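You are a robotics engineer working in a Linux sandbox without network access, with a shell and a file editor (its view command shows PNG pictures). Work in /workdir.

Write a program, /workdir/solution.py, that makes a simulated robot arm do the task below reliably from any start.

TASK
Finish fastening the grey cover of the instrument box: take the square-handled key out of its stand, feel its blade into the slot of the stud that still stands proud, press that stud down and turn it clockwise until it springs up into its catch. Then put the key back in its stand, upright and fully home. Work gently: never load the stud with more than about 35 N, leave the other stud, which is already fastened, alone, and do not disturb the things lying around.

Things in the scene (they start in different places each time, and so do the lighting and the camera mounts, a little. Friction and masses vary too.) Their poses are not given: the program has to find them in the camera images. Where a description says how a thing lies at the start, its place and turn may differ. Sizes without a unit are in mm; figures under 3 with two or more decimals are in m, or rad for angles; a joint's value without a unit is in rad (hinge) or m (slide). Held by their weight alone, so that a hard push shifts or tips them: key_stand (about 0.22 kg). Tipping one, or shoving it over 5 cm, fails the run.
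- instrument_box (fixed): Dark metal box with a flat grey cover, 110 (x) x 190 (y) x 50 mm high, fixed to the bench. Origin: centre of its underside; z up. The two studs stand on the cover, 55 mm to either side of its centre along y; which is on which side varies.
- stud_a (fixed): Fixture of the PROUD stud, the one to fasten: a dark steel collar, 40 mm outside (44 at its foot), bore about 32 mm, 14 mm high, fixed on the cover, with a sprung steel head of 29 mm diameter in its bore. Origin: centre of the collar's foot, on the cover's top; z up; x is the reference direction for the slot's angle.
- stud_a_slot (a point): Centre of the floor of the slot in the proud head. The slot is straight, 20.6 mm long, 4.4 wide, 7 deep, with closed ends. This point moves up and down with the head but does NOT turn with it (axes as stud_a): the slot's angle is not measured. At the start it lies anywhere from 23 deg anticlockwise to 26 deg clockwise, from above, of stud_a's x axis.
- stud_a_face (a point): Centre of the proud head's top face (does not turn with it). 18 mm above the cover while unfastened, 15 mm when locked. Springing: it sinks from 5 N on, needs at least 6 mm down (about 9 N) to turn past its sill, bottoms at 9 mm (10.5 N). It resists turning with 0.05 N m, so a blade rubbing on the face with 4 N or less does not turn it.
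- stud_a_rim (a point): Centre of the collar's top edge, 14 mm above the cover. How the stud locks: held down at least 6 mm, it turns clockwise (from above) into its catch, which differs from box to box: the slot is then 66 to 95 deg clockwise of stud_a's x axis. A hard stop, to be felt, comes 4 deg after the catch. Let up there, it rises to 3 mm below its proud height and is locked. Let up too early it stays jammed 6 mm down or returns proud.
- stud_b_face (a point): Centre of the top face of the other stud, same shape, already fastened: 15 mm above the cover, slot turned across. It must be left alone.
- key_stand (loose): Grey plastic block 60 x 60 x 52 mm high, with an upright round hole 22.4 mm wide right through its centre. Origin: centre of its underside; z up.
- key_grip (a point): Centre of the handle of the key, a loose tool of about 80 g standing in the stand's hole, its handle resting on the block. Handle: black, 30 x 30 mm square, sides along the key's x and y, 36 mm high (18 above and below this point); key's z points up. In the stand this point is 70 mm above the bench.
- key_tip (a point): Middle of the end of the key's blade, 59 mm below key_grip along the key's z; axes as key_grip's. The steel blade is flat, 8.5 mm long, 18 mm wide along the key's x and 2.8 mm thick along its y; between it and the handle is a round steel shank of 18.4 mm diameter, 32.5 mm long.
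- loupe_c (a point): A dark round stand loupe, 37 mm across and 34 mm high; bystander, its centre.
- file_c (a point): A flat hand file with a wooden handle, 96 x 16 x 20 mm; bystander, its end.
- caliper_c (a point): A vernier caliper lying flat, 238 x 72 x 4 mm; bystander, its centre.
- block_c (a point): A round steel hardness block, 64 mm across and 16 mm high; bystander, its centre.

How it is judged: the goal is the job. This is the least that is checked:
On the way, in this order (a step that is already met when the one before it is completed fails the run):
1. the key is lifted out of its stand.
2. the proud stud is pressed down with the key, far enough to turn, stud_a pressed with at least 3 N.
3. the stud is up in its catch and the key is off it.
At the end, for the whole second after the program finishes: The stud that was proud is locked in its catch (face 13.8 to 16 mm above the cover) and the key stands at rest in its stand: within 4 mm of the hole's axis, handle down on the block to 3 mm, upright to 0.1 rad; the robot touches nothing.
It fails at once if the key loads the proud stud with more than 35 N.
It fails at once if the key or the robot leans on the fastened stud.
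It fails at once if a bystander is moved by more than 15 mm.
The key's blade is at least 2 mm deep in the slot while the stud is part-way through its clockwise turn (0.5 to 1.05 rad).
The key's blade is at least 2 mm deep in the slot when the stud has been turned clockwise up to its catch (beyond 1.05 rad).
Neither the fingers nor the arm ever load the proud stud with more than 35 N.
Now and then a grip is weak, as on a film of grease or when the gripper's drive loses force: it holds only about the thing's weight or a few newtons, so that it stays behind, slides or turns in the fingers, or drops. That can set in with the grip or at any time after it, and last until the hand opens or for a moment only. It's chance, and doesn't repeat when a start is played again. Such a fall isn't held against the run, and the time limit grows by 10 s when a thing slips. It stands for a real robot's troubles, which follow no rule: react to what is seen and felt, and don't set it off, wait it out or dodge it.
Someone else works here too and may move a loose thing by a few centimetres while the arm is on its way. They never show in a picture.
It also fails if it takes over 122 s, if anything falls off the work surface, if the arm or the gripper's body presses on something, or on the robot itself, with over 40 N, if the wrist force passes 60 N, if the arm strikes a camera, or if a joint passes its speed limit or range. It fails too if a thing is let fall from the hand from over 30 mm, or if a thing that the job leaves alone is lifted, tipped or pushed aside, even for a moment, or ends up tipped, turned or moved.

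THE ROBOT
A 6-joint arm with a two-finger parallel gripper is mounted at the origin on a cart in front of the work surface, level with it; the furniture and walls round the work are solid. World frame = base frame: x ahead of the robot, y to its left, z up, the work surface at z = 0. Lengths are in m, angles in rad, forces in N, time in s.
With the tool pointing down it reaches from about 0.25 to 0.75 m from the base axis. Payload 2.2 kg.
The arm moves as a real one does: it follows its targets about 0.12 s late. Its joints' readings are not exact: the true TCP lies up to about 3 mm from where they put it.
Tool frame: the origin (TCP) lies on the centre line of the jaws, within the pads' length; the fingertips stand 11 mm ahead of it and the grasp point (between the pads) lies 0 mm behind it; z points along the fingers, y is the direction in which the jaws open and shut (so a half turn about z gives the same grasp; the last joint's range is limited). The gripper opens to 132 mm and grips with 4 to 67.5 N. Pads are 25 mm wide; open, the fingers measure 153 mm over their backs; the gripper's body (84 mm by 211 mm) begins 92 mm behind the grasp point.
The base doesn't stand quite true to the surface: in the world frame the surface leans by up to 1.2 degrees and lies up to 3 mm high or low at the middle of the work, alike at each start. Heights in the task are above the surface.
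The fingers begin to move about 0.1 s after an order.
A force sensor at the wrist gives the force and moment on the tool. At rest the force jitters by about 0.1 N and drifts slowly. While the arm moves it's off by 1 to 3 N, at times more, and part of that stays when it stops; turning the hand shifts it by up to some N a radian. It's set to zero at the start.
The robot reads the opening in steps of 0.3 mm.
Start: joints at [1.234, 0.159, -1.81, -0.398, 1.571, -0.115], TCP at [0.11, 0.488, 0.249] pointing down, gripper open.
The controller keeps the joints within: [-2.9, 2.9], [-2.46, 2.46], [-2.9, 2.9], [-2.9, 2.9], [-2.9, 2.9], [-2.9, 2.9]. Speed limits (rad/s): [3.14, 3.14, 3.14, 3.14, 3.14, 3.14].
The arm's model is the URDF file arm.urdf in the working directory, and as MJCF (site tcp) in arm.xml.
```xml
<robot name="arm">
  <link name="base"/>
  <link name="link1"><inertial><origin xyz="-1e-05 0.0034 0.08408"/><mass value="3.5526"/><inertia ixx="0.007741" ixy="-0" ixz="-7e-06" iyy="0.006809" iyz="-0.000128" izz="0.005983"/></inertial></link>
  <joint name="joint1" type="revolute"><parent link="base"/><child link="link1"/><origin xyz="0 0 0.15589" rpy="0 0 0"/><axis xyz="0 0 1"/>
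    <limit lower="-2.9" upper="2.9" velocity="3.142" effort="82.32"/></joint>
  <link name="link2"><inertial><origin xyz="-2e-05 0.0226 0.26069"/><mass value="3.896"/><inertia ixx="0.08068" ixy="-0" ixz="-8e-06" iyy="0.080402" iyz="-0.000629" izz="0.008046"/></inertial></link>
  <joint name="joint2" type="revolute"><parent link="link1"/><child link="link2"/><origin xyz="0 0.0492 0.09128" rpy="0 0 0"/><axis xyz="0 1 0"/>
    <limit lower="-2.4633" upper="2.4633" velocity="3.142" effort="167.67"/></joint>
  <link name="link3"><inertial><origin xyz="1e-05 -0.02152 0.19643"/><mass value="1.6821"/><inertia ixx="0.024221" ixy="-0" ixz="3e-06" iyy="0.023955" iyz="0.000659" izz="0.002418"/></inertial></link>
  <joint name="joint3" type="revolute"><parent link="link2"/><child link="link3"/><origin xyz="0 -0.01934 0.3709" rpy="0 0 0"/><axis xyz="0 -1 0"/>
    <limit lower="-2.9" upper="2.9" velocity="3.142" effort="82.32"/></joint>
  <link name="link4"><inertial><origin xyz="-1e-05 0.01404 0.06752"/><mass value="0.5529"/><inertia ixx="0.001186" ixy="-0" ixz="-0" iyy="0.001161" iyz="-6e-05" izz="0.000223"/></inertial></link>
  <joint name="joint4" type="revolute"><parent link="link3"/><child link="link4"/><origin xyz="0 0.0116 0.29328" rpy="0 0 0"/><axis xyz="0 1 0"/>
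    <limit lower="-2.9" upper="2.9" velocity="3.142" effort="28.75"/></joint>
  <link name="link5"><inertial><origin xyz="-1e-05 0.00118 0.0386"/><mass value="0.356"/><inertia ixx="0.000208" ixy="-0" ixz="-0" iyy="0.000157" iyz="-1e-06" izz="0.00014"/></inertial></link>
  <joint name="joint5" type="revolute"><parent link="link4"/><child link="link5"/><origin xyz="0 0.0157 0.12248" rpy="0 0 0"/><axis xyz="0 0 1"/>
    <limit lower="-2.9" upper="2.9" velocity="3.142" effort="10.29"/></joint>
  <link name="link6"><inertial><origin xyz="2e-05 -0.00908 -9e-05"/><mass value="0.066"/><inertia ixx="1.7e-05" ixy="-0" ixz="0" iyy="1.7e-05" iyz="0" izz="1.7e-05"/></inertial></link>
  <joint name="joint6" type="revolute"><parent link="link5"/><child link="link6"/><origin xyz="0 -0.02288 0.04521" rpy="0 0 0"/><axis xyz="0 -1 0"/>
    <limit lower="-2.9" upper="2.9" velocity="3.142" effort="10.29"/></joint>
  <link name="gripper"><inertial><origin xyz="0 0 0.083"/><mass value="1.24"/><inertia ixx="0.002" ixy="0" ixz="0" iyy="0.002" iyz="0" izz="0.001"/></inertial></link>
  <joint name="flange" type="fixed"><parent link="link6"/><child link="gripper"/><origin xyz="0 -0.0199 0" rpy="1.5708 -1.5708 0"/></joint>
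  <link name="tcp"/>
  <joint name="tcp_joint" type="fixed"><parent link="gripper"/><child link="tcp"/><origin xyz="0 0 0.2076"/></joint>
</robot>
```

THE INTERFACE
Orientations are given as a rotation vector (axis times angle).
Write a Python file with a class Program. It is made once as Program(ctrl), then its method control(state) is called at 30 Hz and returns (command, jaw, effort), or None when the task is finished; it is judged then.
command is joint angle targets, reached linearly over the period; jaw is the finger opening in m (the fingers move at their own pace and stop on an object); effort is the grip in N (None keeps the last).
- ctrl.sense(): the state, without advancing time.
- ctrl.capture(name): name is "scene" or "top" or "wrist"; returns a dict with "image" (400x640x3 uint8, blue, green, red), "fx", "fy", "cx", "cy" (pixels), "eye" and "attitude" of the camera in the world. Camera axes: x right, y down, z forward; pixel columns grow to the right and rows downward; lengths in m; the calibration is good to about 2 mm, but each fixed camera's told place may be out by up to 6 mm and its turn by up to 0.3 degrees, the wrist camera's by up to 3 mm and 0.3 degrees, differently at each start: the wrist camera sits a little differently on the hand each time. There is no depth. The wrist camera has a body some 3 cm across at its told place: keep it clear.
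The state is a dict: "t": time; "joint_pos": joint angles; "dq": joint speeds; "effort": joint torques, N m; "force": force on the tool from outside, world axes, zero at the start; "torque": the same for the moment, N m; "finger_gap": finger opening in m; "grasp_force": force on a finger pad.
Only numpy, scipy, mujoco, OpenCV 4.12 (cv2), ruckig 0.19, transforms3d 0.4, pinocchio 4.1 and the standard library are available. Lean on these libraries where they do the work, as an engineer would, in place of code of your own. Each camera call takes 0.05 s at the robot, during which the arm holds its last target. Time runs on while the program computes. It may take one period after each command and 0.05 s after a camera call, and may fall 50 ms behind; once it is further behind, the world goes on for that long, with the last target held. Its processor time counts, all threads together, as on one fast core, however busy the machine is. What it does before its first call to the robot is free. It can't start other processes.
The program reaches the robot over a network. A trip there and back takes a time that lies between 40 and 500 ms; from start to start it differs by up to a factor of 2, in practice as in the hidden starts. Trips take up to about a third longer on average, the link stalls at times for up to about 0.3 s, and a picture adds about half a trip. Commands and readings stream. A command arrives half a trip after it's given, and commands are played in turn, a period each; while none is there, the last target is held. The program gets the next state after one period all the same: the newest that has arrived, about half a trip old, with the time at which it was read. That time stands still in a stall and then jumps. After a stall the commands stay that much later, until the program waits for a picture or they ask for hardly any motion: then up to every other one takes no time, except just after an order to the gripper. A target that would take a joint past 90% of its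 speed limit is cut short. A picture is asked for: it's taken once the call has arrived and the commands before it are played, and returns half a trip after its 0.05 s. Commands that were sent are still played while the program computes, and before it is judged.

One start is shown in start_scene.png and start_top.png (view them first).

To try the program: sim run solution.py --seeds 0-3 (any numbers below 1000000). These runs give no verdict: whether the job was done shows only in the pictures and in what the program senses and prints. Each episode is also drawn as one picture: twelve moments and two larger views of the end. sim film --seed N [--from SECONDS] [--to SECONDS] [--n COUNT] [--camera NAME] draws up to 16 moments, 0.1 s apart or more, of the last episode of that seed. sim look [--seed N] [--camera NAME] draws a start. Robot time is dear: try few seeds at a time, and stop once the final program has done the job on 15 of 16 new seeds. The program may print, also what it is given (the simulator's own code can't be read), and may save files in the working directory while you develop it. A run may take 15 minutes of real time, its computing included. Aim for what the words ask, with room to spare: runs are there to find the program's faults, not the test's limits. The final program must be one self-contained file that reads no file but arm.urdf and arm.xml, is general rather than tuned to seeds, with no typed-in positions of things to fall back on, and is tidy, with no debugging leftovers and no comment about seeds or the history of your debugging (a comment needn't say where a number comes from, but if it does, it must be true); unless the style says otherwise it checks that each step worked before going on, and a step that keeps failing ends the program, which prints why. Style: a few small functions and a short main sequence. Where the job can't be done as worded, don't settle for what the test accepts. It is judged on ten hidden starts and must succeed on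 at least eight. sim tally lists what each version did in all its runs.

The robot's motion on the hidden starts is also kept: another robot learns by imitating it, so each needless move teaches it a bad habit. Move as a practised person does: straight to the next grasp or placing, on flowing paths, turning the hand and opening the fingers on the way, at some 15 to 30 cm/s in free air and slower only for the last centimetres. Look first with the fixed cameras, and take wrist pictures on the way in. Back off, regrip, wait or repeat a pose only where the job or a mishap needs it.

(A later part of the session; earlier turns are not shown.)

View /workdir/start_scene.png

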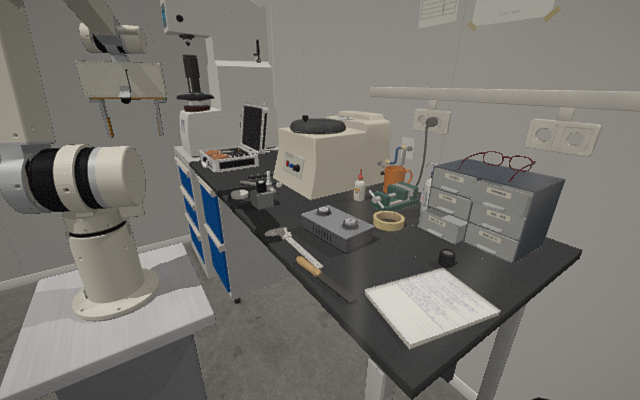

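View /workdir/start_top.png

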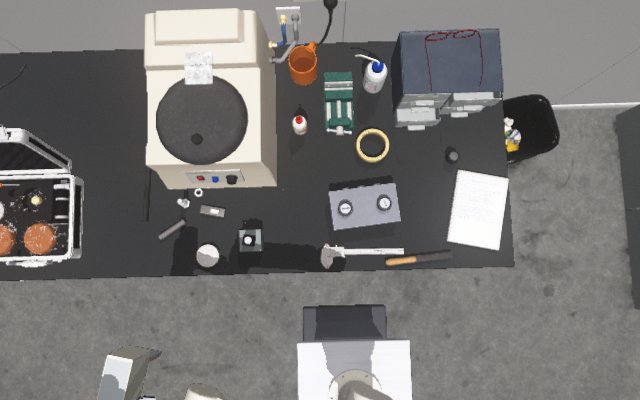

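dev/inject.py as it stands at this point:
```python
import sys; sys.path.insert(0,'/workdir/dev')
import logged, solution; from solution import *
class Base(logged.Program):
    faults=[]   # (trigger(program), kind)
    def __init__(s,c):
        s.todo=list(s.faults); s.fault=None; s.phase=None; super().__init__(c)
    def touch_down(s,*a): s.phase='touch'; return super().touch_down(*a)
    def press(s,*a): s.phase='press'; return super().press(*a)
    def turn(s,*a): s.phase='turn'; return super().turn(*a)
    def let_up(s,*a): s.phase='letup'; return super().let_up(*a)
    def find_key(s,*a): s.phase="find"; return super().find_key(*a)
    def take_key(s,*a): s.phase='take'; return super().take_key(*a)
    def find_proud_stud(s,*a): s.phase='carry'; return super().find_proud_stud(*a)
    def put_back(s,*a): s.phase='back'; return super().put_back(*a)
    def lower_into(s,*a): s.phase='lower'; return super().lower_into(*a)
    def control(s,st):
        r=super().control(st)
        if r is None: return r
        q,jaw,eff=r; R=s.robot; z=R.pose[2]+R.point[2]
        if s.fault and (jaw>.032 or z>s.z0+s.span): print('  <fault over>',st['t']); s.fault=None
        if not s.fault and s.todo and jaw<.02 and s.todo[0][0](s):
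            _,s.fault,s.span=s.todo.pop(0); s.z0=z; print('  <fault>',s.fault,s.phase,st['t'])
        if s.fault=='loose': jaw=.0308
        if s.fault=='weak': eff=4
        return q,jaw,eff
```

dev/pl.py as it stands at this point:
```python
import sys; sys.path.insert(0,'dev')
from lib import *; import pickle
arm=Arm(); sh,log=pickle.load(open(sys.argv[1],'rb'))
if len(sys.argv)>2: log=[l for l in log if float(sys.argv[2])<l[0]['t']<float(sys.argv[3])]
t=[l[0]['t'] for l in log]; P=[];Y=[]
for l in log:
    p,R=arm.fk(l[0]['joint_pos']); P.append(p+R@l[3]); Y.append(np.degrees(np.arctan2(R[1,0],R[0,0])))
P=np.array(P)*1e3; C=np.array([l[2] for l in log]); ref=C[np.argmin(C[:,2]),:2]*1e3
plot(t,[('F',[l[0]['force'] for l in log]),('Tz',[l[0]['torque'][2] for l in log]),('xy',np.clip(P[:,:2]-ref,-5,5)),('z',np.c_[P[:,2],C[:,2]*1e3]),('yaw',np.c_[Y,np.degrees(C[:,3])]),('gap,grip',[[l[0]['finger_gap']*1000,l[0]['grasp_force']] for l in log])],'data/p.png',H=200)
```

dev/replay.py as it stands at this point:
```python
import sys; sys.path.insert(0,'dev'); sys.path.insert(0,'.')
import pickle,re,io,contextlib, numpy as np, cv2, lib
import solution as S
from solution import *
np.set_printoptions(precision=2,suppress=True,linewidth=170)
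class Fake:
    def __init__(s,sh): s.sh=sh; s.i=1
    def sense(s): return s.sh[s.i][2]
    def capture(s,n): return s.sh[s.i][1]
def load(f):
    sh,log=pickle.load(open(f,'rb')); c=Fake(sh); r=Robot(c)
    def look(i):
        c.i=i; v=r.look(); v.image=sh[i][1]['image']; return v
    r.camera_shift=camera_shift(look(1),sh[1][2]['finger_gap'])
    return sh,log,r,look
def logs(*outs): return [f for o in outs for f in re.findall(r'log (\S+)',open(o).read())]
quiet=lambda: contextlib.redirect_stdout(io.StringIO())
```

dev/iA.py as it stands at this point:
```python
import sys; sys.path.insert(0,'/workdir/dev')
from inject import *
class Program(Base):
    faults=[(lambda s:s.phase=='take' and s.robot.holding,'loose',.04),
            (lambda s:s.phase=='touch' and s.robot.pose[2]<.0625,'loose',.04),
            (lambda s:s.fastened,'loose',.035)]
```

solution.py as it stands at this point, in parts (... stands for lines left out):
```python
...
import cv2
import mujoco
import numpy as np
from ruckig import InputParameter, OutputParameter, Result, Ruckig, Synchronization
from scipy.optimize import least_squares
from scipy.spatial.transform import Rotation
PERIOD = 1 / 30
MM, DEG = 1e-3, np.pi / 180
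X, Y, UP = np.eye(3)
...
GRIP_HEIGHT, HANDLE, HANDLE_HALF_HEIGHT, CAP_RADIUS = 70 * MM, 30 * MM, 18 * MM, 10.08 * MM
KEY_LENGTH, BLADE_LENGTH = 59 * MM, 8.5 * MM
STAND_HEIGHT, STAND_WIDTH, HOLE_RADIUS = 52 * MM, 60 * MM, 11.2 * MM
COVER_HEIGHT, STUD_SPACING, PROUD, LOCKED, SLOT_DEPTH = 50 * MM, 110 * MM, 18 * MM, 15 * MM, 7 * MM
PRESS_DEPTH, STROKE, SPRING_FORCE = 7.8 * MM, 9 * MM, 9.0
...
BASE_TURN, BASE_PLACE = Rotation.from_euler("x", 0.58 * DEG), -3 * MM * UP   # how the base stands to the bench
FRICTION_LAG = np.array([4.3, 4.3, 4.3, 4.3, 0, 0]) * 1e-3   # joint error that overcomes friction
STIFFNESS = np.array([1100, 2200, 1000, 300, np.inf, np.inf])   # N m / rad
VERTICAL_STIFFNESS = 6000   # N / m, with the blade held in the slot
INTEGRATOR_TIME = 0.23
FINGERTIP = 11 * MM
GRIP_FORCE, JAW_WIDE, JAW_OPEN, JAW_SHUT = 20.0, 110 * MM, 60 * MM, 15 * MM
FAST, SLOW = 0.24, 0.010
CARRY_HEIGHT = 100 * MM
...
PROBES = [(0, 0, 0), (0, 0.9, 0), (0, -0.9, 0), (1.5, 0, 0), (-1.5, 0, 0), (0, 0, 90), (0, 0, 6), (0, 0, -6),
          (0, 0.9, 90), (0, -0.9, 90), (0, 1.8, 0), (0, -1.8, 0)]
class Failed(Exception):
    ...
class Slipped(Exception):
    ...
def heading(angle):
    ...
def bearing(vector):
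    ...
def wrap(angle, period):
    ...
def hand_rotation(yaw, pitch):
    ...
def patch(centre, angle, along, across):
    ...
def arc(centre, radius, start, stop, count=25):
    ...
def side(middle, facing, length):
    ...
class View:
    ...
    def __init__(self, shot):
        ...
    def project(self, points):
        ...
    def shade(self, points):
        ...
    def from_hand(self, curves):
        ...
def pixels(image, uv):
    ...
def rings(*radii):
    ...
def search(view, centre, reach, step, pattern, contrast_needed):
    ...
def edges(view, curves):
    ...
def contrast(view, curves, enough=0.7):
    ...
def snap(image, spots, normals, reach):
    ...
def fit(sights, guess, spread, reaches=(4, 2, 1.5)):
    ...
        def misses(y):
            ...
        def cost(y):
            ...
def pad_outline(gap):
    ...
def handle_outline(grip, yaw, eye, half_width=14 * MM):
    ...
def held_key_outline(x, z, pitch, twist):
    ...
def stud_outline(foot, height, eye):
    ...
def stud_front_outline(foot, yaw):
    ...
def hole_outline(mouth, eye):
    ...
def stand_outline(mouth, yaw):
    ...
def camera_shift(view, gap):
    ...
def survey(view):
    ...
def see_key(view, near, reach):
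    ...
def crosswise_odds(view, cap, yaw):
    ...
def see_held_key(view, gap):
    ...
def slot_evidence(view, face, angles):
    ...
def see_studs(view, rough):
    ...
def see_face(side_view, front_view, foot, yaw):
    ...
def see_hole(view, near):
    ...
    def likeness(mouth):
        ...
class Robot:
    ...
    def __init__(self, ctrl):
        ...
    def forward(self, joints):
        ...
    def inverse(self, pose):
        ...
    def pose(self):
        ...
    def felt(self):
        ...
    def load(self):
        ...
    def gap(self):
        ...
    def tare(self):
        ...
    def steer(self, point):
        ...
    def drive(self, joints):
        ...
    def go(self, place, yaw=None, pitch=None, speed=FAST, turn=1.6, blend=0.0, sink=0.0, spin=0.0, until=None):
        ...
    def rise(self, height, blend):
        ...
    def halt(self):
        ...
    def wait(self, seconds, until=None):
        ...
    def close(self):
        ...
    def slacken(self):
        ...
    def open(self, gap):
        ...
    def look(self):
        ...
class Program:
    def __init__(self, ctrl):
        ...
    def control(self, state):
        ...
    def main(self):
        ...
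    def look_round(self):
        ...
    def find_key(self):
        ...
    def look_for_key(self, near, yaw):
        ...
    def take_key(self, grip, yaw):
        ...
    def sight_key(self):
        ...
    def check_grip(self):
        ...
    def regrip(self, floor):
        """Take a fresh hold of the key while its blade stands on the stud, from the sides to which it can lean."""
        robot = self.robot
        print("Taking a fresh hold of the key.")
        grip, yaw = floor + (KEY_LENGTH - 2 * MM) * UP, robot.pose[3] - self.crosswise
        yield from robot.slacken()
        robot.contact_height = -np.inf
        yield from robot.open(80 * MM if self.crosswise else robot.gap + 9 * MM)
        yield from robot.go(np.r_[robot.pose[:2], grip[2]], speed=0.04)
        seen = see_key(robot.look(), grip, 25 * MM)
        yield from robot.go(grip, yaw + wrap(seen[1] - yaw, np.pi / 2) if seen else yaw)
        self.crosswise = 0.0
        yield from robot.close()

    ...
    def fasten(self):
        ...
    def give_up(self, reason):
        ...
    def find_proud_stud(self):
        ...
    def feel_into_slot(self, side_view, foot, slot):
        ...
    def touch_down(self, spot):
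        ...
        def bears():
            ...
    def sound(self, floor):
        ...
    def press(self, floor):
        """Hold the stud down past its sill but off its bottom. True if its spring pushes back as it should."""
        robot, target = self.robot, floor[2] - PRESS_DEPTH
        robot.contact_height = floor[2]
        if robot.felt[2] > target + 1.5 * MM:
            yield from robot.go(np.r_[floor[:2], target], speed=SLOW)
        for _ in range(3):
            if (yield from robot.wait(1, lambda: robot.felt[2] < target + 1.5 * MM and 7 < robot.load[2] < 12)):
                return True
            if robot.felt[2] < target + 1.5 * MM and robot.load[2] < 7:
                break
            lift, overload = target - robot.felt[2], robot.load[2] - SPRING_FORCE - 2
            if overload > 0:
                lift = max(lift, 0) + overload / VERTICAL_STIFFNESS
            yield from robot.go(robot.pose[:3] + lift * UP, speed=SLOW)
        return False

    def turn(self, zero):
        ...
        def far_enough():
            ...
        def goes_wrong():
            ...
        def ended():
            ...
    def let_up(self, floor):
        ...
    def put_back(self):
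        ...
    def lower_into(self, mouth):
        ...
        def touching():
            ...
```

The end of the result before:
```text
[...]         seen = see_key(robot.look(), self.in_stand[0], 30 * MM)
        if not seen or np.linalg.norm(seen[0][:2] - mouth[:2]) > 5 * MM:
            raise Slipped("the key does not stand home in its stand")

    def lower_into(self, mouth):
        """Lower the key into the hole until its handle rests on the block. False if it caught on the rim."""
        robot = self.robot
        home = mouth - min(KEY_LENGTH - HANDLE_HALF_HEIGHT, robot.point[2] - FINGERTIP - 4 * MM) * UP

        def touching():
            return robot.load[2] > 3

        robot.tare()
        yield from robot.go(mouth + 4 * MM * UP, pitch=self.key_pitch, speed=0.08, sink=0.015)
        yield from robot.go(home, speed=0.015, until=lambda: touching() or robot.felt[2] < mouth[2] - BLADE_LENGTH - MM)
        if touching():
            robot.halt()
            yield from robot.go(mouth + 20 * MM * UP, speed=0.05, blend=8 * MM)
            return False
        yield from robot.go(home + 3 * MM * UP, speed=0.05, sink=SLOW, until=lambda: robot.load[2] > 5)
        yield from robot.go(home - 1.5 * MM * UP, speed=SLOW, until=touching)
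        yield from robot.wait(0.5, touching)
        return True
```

```bash
cd /workdir && python3 - <<'EOF'
s=open('solution.py').read()
a='''            lift, overload = target - robot.felt[2], robot.load[2] - SPRING_FORCE - 2
            if overload > 0:
                lift = max(lift, 0) + overload / VERTICAL_STIFFNESS
            yield from robot.go(robot.pose[:3] + lift * UP, speed=SLOW)
'''
b='''            lift, overload = target - robot.felt[2], max(robot.load[2] - SPRING_FORCE - 2, 0)
            if overload > 3:
                lift = max(lift, 0)
            yield from robot.go(robot.pose[:3] + (lift + overload / VERTICAL_STIFFNESS) * UP, speed=SLOW)
'''
assert a in s
open('solution.py','w').write(s.replace(a,b))
EOF
cat > dev/iF.py <<'EOF'
import sys; sys.path.insert(0,'/workdir/dev')
from inject import *
real=solution.crosswise_odds
calls=[]
def odds(*a):
    o=real(*a); calls.append(o); print('  odds',o)
    return 1/o if len(calls)==1 else o
solution.crosswise_odds=odds
class Program(Base):
    n=0
    def look_round(s): calls.clear(); super().look_round()
    def press(s,*a):
        ok=yield from super().press(*a); s.n+=1
        return ok and s.n>1
EOF
sim run dev/iA.py --seeds 214 > a.txt 2>&1; cat a.txt; sim run dev/iF.py --seeds 215 > b.txt 2>&1; cat b.txt
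```

```text
seed 214: ran (53.45 s, 0.53 s of it while the program computed)
  peaks (forces smoothed over 0.04 s; joint_speed as a share of its limit): {'wrist_N': 15.77, 'joint_speed': 0.25}
  printed:
      <fault> loose take 5.0333
      <fault over> 5.5083
    Slip: the key has left the fingers
      <fault> loose touch 16.1083
    Taking a fresh hold of the key.
      <fault over> 19.0167
      <fault> loose letup 33.0833
    Slip: the key is not seen between the fingers
      <fault over> 36.0417
    Done: the stud is locked and the key is in its stand.
    log data/run_38799_9778.pkl
seed 214 drawn, picture: /workdir/pics/film_47_214.png
1 run
seed 215: ran (26.27 s, 0.18 s of it while the program computed)
  peaks (forces smoothed over 0.04 s; joint_speed as a share of its limit): {'wrist_N': 8.37, 'joint_speed': 0.53}
  printed:
      odds 2.1443884
      odds 5.4274855
    Taking a fresh hold of the key.
    Slip: the fingers do not get a firm hold of the handle
    Stopped: the key stands neither in its stand nor in the stud; it has fallen
    log data/run_39309_7500.pkl
seed 215 drawn, picture: /workdir/pics/film_48_215.png
1 run
```

```bash
cd /workdir && python3 dev/pl.py data/run_39309_7500.pkl 8 27; python3 - <<'EOF'
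import sys; sys.path.insert(0,'dev')
from replay import *
for f,o in (('data/run_39309_7500.pkl','a'),):
    sh,log,r,look=load(f)
    print([ (i,round(s[2]['t'],1),round(s[2]['finger_gap']*1e3,1)) for i,s in enumerate(sh)])
    ims=[cv2.resize(s[1]['image'][70:370,170:470],None,fx=1.1,fy=1.1) for s in sh[2:10]]
    while len(ims)<8: ims.append(ims[0]*0)
    cv2.imwrite(f'data/{o}.png',np.vstack([np.hstack(ims[k*4:k*4+4]) for k in range(2)]))
EOF
sim film --seed 215 --from 11.5 --to 19 --n 16 --camera wrist
```

View /workdir/data/p.png

View /workdir/data/a.png

```text
[(0, 0.2, 132.4), (1, 0.6, 132.4), (2, 2.7, 109.9), (3, 6.9, 29.9), (4, 9.1, 29.9), (5, 13.9, 80.0), (6, 20.6, 109.9), (7, 21.6, 109.9), (8, 23.8, 109.9), (9, 24.8, 109.9)]
picture: /workdir/pics/part_2_215.png
```

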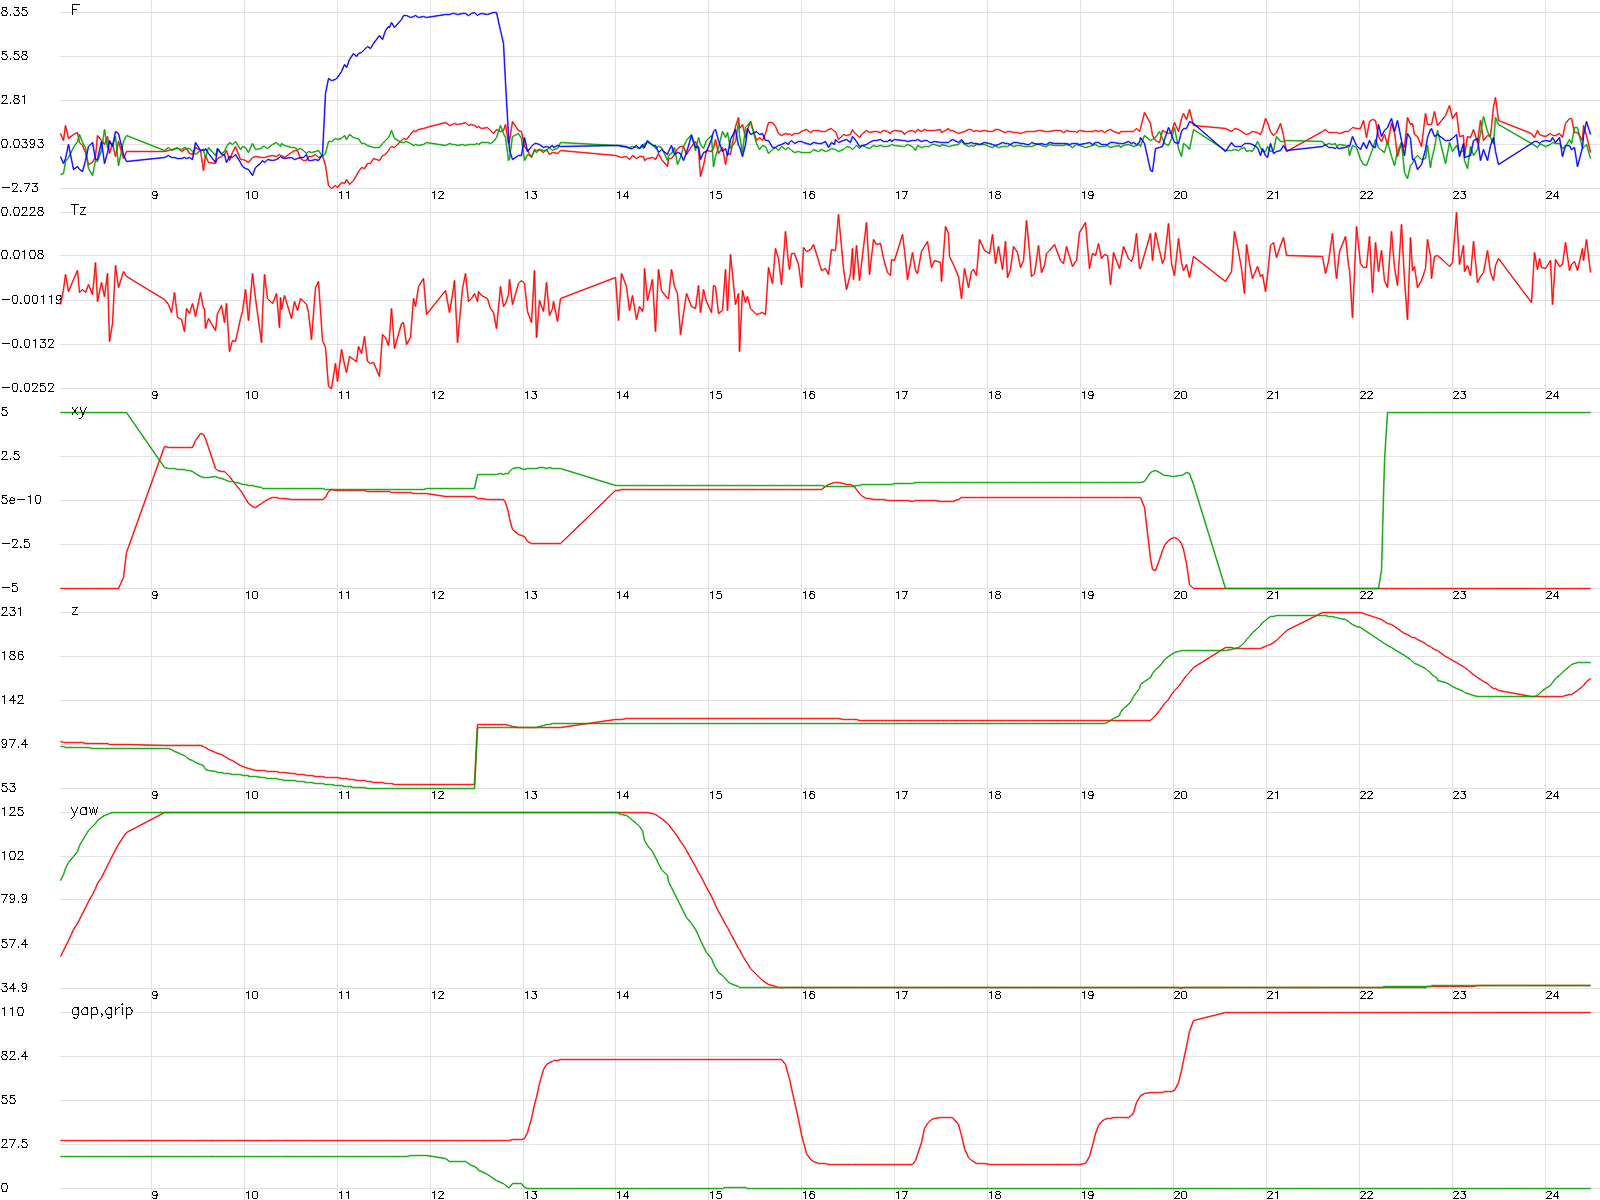

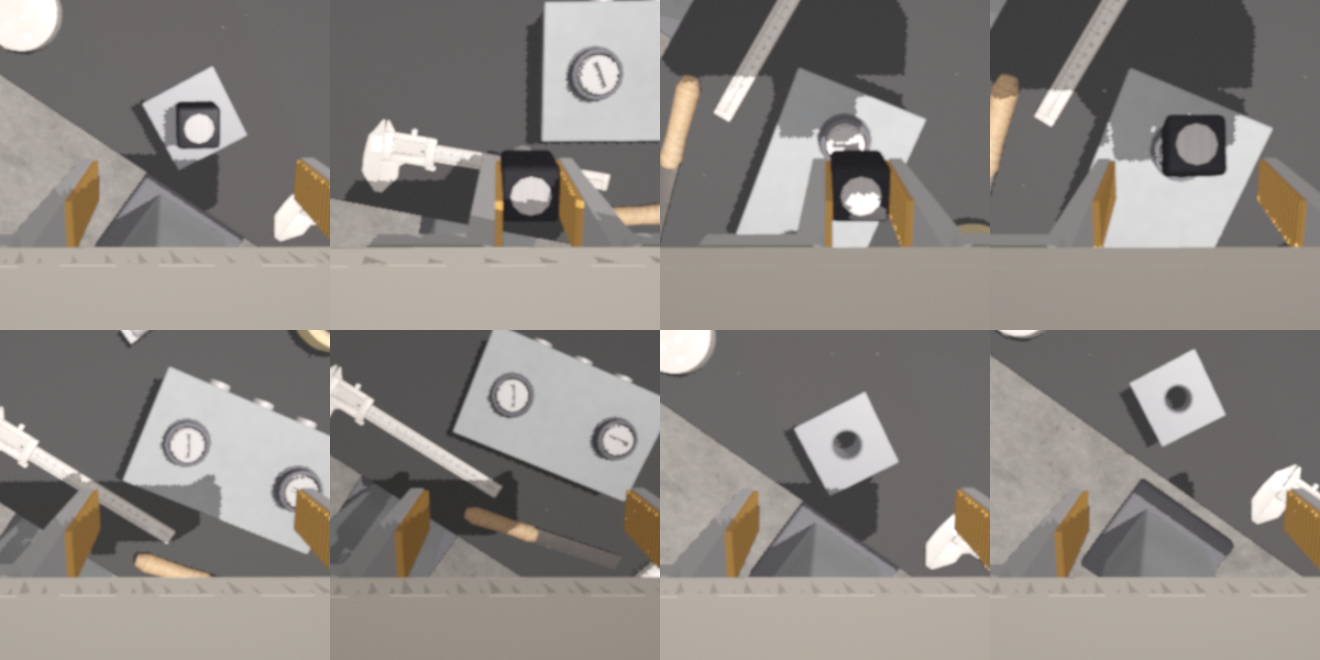

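```bash
cd /workdir && sed -i 's/robot.open(80 \* MM if self.crosswise/robot.open(JAW_WIDE if self.crosswise/' solution.py && cat > dev/iB.py <<'EOF'
import sys; sys.path.insert(0,'/workdir/dev')
from inject import *
class Program(Base):
    faults=[(lambda s:s.phase=='take','weak',.04),
            (lambda s:s.phase=='press','weak',.04),
            (lambda s:s.phase=='turn' and s.robot.pose[3]<-55*DEG,'loose',.04)]
    def look_round(s):
        super().look_round(); s.in_stand=(s.in_stand[0]+[.03,-.025,0],s.in_stand[1])
    def put_back(s):
        s.mouth=s.mouth+[.03,.025,0]; return super().put_back()
EOF
sim run dev/iF.py --seeds 215 > b.txt 2>&1; cat b.txt; sim run dev/iB.py --seeds 216 > a.txt 2>&1; cat a.txt
```

```text
seed 215: ran (32.35 s, 0.38 s of it while the program computed)
  peaks (forces smoothed over 0.04 s; joint_speed as a share of its limit): {'wrist_N': 17.63, 'joint_speed': 0.53}
  printed:
      odds 2.0785916
      odds 5.5961533
    Taking a fresh hold of the key.
    Done: the stud is locked and the key is in its stand.
    log data/run_39309_7500.pkl
seed 215 drawn, picture: /workdir/pics/film_49_215.png
1 run
seed 216: ran (60.71 s, 0.48 s of it while the program computed)
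  peaks (forces smoothed over 0.04 s; joint_speed as a share of its limit): {'wrist_N': 17.17, 'joint_speed': 0.34}
  printed:
      <fault> weak take 4.2083
      <fault over> 5.6167
      <fault> weak press 13.4083
    Taking a fresh hold of the key.
      <fault over> 15.8333
      <fault> loose turn 22.9917
    Taking a fresh hold of the key.
      <fault over> 25.025
    Taking a fresh hold of the key.
    Stopped: the stud does not lock
    log data/run_39374_7226.pkl
seed 216 drawn, picture: /workdir/pics/film_50_216.png
1 run
```

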